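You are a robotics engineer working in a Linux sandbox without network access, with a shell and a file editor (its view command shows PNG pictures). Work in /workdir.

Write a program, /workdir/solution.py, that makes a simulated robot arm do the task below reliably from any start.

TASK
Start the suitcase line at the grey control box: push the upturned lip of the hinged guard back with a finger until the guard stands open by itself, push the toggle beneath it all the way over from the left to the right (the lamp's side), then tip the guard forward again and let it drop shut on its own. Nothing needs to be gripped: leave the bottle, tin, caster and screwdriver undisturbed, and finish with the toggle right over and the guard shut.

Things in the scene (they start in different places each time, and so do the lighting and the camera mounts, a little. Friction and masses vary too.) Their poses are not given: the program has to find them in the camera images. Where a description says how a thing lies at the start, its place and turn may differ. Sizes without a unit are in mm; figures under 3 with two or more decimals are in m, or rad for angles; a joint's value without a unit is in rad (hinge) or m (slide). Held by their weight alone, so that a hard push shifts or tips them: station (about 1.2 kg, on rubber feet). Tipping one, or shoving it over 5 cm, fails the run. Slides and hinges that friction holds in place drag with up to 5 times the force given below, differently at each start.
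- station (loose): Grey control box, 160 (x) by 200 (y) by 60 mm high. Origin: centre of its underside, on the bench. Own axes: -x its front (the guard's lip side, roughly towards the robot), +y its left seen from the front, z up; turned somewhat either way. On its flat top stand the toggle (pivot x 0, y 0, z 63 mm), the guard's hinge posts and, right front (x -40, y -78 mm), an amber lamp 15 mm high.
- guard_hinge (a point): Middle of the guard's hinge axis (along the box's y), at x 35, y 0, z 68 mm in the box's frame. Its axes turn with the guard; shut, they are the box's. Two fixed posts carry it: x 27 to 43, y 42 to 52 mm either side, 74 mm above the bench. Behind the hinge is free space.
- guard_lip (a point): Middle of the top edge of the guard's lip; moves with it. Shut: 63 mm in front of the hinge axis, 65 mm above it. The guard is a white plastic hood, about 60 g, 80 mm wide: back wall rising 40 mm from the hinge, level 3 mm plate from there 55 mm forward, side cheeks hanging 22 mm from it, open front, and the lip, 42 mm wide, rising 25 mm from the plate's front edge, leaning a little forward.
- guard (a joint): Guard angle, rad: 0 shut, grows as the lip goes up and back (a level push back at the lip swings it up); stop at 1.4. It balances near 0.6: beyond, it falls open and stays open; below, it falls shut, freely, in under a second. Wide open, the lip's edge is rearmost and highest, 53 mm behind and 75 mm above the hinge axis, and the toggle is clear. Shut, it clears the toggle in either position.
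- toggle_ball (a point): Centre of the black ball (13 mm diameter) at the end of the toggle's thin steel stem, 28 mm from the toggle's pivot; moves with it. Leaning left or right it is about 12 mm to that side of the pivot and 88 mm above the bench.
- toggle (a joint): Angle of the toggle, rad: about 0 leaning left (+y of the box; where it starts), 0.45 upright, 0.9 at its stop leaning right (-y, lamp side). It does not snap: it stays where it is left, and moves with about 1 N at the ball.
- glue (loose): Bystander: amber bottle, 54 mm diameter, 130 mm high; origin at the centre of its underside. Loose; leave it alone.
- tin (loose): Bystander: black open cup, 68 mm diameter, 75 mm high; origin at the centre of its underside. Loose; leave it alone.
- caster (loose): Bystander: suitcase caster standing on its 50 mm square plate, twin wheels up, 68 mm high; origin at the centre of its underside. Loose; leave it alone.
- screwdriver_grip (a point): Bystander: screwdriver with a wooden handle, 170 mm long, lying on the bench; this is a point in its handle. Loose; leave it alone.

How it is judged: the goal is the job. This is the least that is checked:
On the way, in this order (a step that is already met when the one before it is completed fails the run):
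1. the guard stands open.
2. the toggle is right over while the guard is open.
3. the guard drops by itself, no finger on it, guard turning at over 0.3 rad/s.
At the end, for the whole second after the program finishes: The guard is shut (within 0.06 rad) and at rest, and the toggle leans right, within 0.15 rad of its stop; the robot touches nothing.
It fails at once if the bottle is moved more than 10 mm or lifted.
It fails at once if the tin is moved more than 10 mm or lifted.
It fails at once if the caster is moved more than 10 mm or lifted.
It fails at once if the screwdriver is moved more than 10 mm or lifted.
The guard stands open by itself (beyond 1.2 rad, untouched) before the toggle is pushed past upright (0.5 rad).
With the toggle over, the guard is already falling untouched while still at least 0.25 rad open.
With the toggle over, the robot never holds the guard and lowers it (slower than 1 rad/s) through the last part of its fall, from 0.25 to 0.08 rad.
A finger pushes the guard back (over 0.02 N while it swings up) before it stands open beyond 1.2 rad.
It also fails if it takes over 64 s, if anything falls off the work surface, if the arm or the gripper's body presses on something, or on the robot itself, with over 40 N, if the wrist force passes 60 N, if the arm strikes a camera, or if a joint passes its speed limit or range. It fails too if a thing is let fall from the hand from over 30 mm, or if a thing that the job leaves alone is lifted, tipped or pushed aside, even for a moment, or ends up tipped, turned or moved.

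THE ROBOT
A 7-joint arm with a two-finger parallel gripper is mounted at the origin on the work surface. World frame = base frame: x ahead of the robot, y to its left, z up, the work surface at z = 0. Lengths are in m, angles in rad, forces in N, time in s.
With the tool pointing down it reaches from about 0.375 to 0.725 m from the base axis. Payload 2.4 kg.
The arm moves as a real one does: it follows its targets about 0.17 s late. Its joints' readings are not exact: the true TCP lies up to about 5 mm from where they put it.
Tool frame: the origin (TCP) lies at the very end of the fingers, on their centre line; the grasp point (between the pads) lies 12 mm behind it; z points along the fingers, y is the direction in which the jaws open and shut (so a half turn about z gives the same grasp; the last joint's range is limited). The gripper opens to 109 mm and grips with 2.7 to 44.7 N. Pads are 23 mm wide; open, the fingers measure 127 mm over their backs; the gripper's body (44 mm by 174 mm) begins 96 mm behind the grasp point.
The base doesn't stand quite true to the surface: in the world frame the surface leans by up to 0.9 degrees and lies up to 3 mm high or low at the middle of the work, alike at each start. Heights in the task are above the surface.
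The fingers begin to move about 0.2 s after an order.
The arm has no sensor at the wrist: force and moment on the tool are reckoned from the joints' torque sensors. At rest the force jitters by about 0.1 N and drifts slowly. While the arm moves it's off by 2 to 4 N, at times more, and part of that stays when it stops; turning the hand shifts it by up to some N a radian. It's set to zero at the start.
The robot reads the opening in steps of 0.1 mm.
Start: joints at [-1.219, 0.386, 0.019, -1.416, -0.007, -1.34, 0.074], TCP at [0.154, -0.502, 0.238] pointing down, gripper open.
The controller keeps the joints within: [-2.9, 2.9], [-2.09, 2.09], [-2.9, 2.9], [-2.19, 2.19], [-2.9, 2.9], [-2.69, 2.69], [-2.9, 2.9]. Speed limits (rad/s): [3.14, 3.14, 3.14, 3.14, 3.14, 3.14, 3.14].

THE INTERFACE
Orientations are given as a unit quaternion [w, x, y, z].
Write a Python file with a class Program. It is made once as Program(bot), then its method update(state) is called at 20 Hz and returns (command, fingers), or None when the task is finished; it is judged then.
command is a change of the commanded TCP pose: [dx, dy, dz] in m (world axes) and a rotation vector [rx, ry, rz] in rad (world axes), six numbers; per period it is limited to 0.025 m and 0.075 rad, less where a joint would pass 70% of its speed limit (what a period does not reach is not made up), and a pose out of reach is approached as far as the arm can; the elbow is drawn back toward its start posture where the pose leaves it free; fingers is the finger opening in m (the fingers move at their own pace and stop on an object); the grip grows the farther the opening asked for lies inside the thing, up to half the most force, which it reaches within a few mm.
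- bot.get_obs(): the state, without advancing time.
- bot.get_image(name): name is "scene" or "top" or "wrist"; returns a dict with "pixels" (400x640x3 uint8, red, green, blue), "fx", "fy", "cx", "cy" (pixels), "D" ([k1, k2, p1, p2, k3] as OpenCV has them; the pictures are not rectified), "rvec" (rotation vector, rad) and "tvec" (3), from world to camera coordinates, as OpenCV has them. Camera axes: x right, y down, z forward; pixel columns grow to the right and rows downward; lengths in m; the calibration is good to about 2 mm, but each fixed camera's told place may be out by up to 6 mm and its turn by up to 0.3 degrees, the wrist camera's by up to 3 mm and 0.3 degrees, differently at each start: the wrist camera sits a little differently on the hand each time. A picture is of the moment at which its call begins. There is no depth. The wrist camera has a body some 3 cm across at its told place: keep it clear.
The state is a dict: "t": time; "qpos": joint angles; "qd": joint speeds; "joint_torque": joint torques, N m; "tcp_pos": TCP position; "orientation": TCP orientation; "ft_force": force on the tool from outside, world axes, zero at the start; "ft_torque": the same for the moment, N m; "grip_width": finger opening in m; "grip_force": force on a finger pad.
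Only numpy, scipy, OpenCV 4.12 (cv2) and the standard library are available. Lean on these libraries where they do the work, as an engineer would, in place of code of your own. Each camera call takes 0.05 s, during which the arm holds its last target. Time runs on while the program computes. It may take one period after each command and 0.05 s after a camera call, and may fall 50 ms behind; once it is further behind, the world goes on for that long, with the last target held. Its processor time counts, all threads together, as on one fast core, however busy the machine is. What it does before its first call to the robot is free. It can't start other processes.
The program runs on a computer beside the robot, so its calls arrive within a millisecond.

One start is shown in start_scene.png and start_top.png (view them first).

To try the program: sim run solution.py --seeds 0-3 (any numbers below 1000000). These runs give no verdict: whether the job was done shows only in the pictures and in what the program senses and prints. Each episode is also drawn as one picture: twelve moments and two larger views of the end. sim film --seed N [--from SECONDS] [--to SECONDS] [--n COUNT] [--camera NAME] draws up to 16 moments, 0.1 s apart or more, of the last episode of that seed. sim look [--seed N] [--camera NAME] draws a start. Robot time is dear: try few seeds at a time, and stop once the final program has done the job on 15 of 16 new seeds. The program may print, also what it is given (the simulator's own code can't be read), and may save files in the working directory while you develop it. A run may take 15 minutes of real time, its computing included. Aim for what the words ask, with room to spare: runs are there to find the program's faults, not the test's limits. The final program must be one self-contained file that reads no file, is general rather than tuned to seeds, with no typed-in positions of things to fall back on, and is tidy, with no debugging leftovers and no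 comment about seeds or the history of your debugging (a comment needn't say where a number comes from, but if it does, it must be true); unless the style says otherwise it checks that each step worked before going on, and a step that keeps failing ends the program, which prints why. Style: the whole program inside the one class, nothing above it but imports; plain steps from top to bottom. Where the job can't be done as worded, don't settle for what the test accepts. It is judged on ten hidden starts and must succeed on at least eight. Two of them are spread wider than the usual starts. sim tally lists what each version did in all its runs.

View /workdir/start_scene.png

View /workdir/start_top.png

```bash
cd /workdir; ls -la; sim --help; sim run --help; sim look --help; sim film --help; nproc
```

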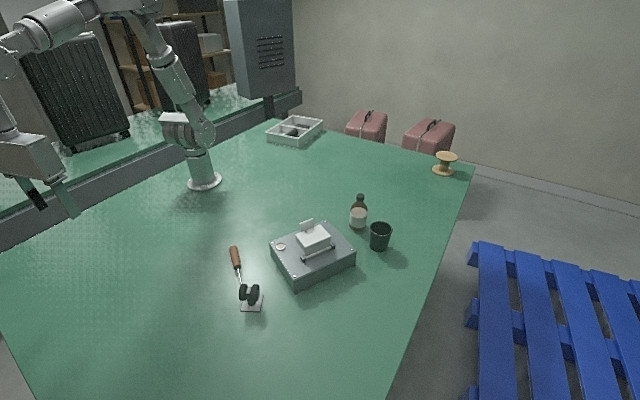

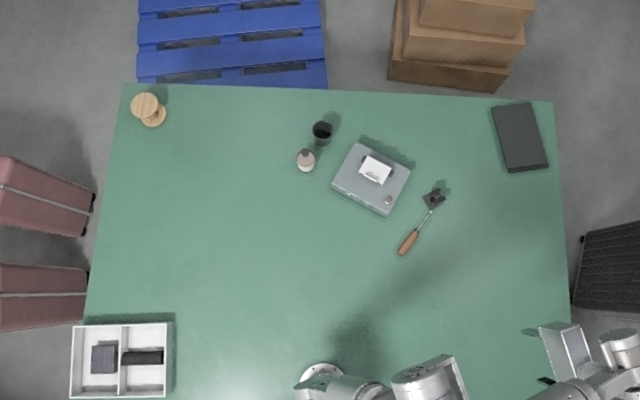

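```text
total 684
drwxr-xr-x  3 agent agent   4096 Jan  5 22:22 .
drwxr-xr-x 23 root  root    4096 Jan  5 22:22 ..
drwxr-xr-x  2 agent agent   4096 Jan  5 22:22 pics
-rw-r--r--  1 agent agent 377528 Jan  1  1970 start_scene.png
-rw-r--r--  1 agent agent 304932 Jan  1  1970 start_top.png
usage: sim [-h] {run,look,film,tally} ...

positional arguments:
  {run,look,film,tally}

options:
  -h, --help            show this help message and exit
usage: sim run [-h] [--seeds SEEDS] [--film] program

positional arguments:
  program

options:
  -h, --help     show this help message and exit
  --seeds SEEDS
  --film
usage: sim look [-h] [--seed SEED] [--camera CAMERA]

options:
  -h, --help       show this help message and exit
  --seed SEED
  --camera CAMERA
usage: sim film [-h] [--seed SEED] [--from START] [--to STOP] [--n N]
                [--camera CAMERA]

options:
  -h, --help       show this help message and exit
  --seed SEED
  --from START
  --to STOP
  --n N
  --camera CAMERA
4
```

```bash
cd /workdir; for s in 1 2 3 4 5 6 7 8; do sim look --seed $s --camera top; done; sim look --seed 1 --camera wrist; ls pics; sim tally; python3 -c "import cv2,scipy,matplotlib;print(1)"
```

```text
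picture: /workdir/pics/look_1.png
picture: /workdir/pics/look_2.png
picture: /workdir/pics/look_3.png
picture: /workdir/pics/look_4.png
picture: /workdir/pics/look_5.png
picture: /workdir/pics/look_6.png
picture: /workdir/pics/look_7.png
picture: /workdir/pics/look_8.png
picture: /workdir/pics/look_9.png
look_1.png
look_2.png
look_3.png
look_4.png
look_5.png
look_6.png
look_7.png
look_8.png
look_9.png
no runs yet
Traceback (most recent call last):
  File "<string>", line 1, in <module>
    import cv2,scipy,matplotlib;print(1)
    ^^^^^^^^^^^^^^^^^^^^^^^^^^^
ModuleNotFoundError: No module named 'matplotlib'
```

```bash
cd /workdir; python3 -c "
import cv2,numpy as np
I=[cv2.imread(f'pics/look_{i}.png') for i in range(1,10)]
print(I[0].shape)
cv2.imwrite('m.png',np.vstack([np.hstack(I[i:i+3]) for i in (0,3,6)]))"
```

View /workdir/m.png

```text
(400, 640, 3)
```

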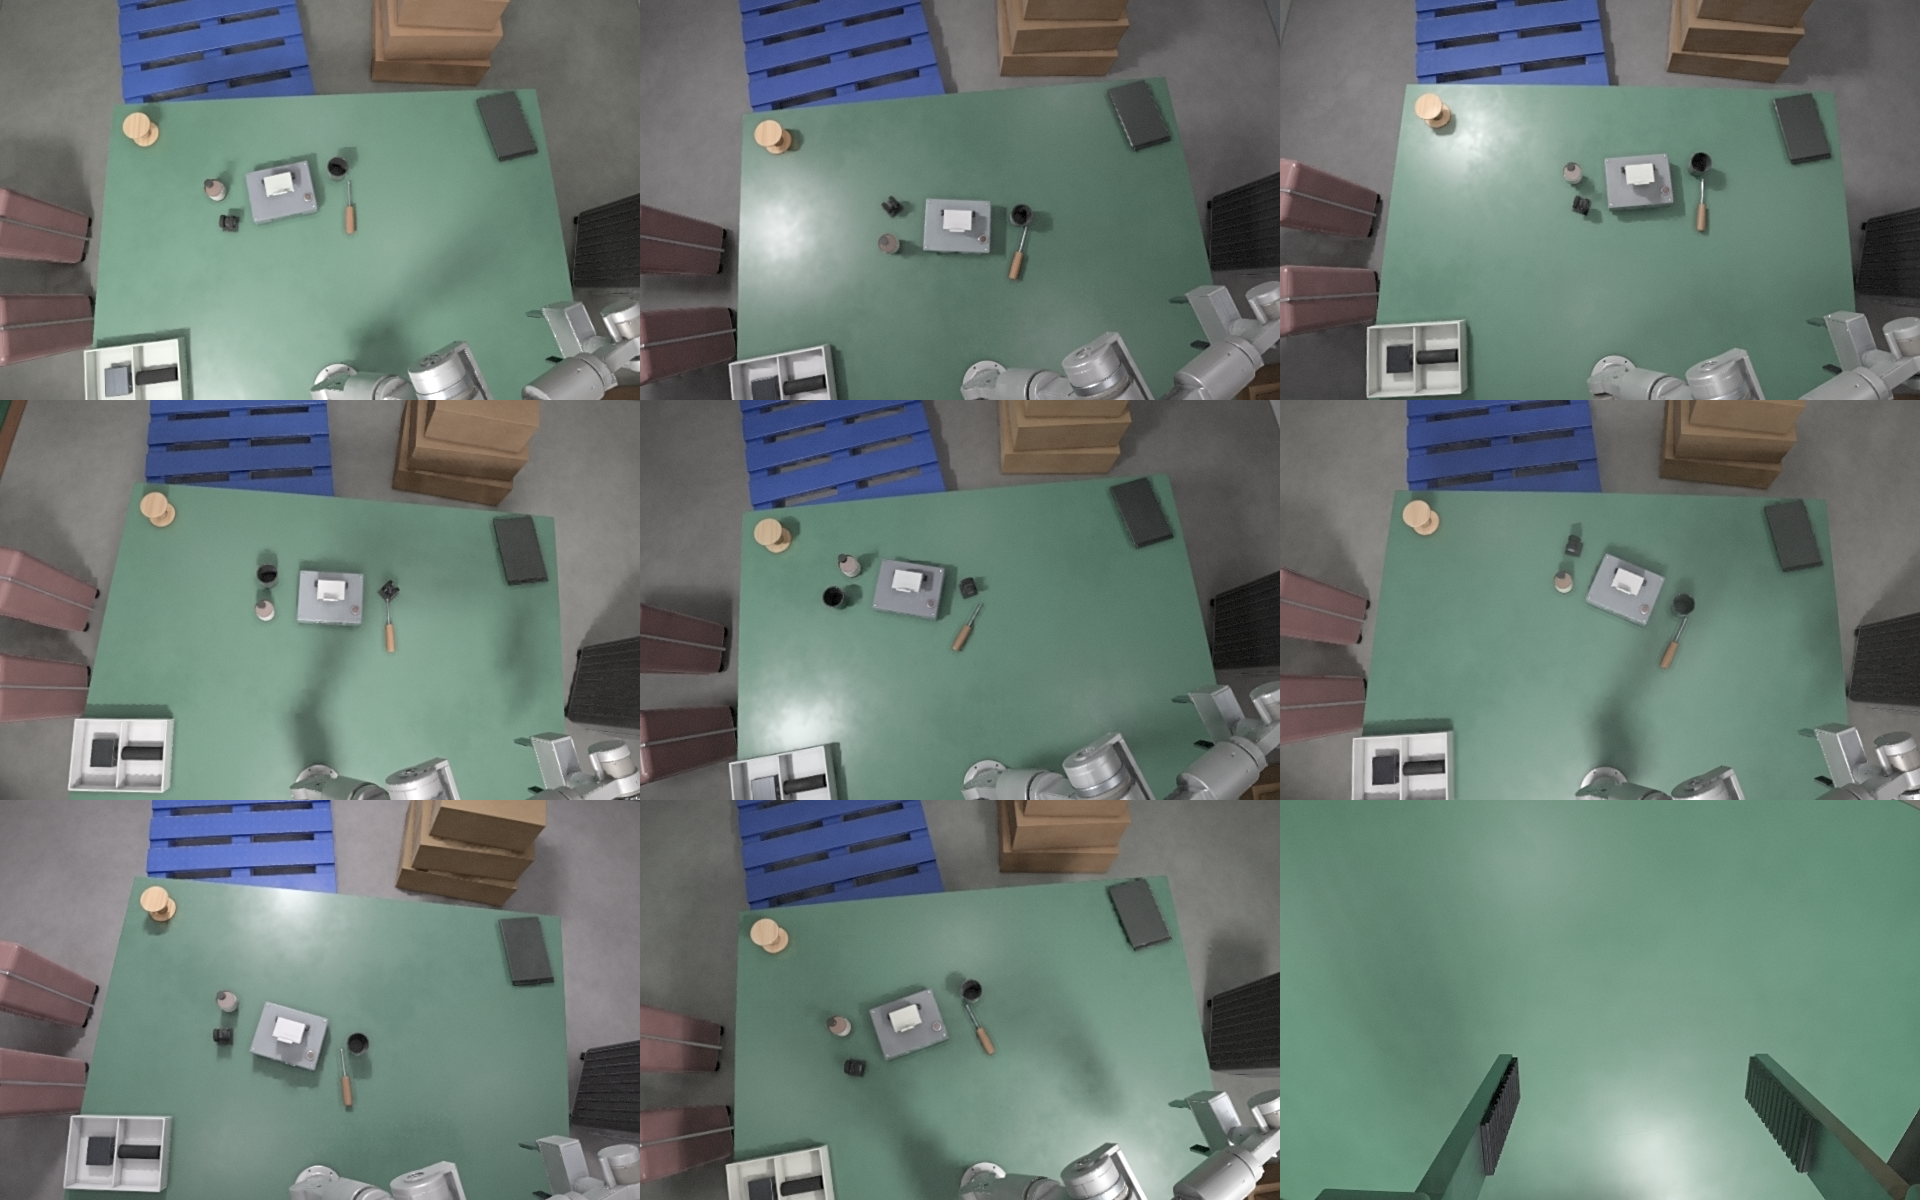

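```bash
cd /workdir; mkdir -p d; cat > dump.py <<'E'
import pickle,time,numpy as np
class Program:
    def __init__(s,bot): s.bot=bot
    def update(s,st):
        d={n:s.bot.get_image(n) for n in('top','scene','wrist')}; d['st']=st
        k='%.4f'%d['top']['tvec'][0]
        pickle.dump(d,open(f'/workdir/d/start_{k}.pkl','wb'))
        print(k)
        return None
E
sim run dump.py --seeds 0-5; python3 -c "
import pickle,glob,cv2,numpy as np
from scipy.spatial.transform import Rotation as R
np.set_printoptions(precision=4,suppress=True)
for f in sorted(glob.glob('d/start*'))[:2]:
  d=pickle.load(open(f,'rb'));print(d['st'])
  for n in('top','scene','wrist'):
    c=d[n];M=cv2.Rodrigues(np.array(c['rvec']))[0];p=-M.T@c['tvec'];print(n,{k:v for k,v in c.items() if k!='pixels'},p)
  q=d['st']['orientation'];T=R.from_quat(np.roll(q,-1)).as_matrix();print(T,T.T@(p-d['st']['tcp_pos']),T.T@M.T)
"
```

```text
seed 0: ran (1.45 s)
  peaks (forces smoothed over 0.04 s; joint_speed as a share of its limit): {'wrist_N': 0.03, 'joint_speed': 0.0}
  printed:
    0.0335
seed 1: ran (1.45 s)
  peaks (forces smoothed over 0.04 s; joint_speed as a share of its limit): {'wrist_N': 0.03, 'joint_speed': 0.0}
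  printed:
    0.0572
seed 2: ran (1.45 s)
  peaks (forces smoothed over 0.04 s; joint_speed as a share of its limit): {'wrist_N': 0.03, 'joint_speed': 0.0}
  printed:
    0.0762
seed 3: ran (1.45 s)
  peaks (forces smoothed over 0.04 s; joint_speed as a share of its limit): {'wrist_N': 0.03, 'joint_speed': 0.0}
  printed:
    0.0343
seed 4: ran (1.45 s)
  peaks (forces smoothed over 0.04 s; joint_speed as a share of its limit): {'wrist_N': 0.03, 'joint_speed': 0.0}
  printed:
    -0.0078
seed 5: ran (1.45 s)
  peaks (forces smoothed over 0.04 s; joint_speed as a share of its limit): {'wrist_N': 0.03, 'joint_speed': 0.0}
  printed:
    0.0792
6 run
{'t': 0.0, 'qpos': array([-1.2213,  0.3857,  0.022 , -1.4193, -0.0047, -1.3378,  0.0754]), 'qd': array([-0.0005, -0.0014, -0.0007,  0.0004,  0.0016,  0.    , -0.0001]), 'joint_torque': array([  0.1368, -24.0177,  -1.0704,   8.4605,  -0.3794,   0.0137,
        -0.0009]), 'tcp_pos': array([ 0.1544, -0.5013,  0.2372]), 'orientation': array([-0.0019,  0.8035, -0.5953,  0.0005]), 'ft_force': array([0., 0., 0.]), 'ft_torque': array([ 0.007 , -0.005 ,  0.0075]), 'grip_force': 0.0, 'grip_width': 0.10887000000000001}
top {'fx': 392.6482174696159, 'fy': 392.6482174696159, 'cx': 321.7238253651446, 'cy': 197.31836394105792, 'D': array([-0.0592,  0.    ,  0.    ,  0.    ,  0.    ]), 'rvec': array([ 2.1847, -2.0106,  0.2259]), 'tvec': array([-0.0078,  0.5653,  1.1453])} [0.2971 0.0174 1.242 ]
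scene {'fx': 281.9568308851109, 'fy': 281.9568308851109, 'cx': 310.808702758321, 'cy': 198.80567560439786, 'D': array([-0.0484,  0.    ,  0.    ,  0.    ,  0.    ]), 'rvec': array([ 2.138 ,  0.6328, -0.3415]), 'tvec': array([-0.4698, -0.0599,  1.185 ])} [ 0.9459 -0.5589  0.6492]
wrist {'fx': 407.712558383554, 'fy': 407.712558383554, 'cx': 313.78738810499823, 'cy': 208.7059931727416, 'D': array([-0.0738,  0.    ,  0.    ,  0.    ,  0.    ]), 'rvec': array([-0.4528,  3.0388,  0.4406]), 'tvec': array([0.0241, 0.4668, 0.5701])} [ 0.1986 -0.5763  0.4146]
[[ 0.2913 -0.9566  0.003 ]
 [-0.9566 -0.2913  0.0024]
 [-0.0014 -0.0036 -1.    ]] [ 0.0845 -0.021  -0.1774] [[-0.0004 -0.9594 -0.2821]
 [ 1.     -0.0002 -0.0009]
 [ 0.0008 -0.2821  0.9594]]
{'t': 0.0, 'qpos': array([-1.2213,  0.3857,  0.022 , -1.4193, -0.0047, -1.3378,  0.0754]), 'qd': array([-0.0024, -0.0014, -0.0017, -0.0002,  0.0019,  0.0046,  0.0003]), 'joint_torque': array([  0.1291, -24.0012,  -1.051 ,   8.4566,  -0.3747,  -0.0177,
         0.0291]), 'tcp_pos': array([ 0.1544, -0.5013,  0.2372]), 'orientation': array([-0.0019,  0.8035, -0.5953,  0.0005]), 'ft_force': array([0., 0., 0.]), 'ft_torque': array([-0.0018, -0.0012, -0.0027]), 'grip_force': 0.0, 'grip_width': 0.10887000000000001}
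top {'fx': 392.6482174696159, 'fy': 392.6482174696159, 'cx': 321.7238253651446, 'cy': 197.31836394105792, 'D': array([-0.0592,  0.    ,  0.    ,  0.    ,  0.    ]), 'rvec': array([ 2.0809, -2.1333,  0.2244]), 'tvec': array([0.0335, 0.5645, 1.1229])} [0.3133 0.02   1.2174]
scene {'fx': 281.9568308851109, 'fy': 281.9568308851109, 'cx': 310.808702758321, 'cy': 198.80567560439786, 'D': array([-0.0484,  0.    ,  0.    ,  0.    ,  0.    ]), 'rvec': array([ 2.1692,  0.6201, -0.3089]), 'tvec': array([-0.4789, -0.084 ,  1.1822])} [ 0.9299 -0.5747  0.6626]
wrist {'fx': 407.712558383554, 'fy': 407.712558383554, 'cx': 313.78738810499823, 'cy': 208.7059931727416, 'D': array([-0.0738,  0.    ,  0.    ,  0.    ,  0.    ]), 'rvec': array([-0.4528,  3.0388,  0.4406]), 'tvec': array([0.0241, 0.4668, 0.5701])} [ 0.1986 -0.5763  0.4146]
[[ 0.2913 -0.9566  0.003 ]
 [-0.9566 -0.2913  0.0024]
 [-0.0014 -0.0036 -1.    ]] [ 0.0845 -0.021  -0.1774] [[-0.0004 -0.9594 -0.282 ]
 [ 1.     -0.0002 -0.0009]
 [ 0.0008 -0.282   0.9594]]
```

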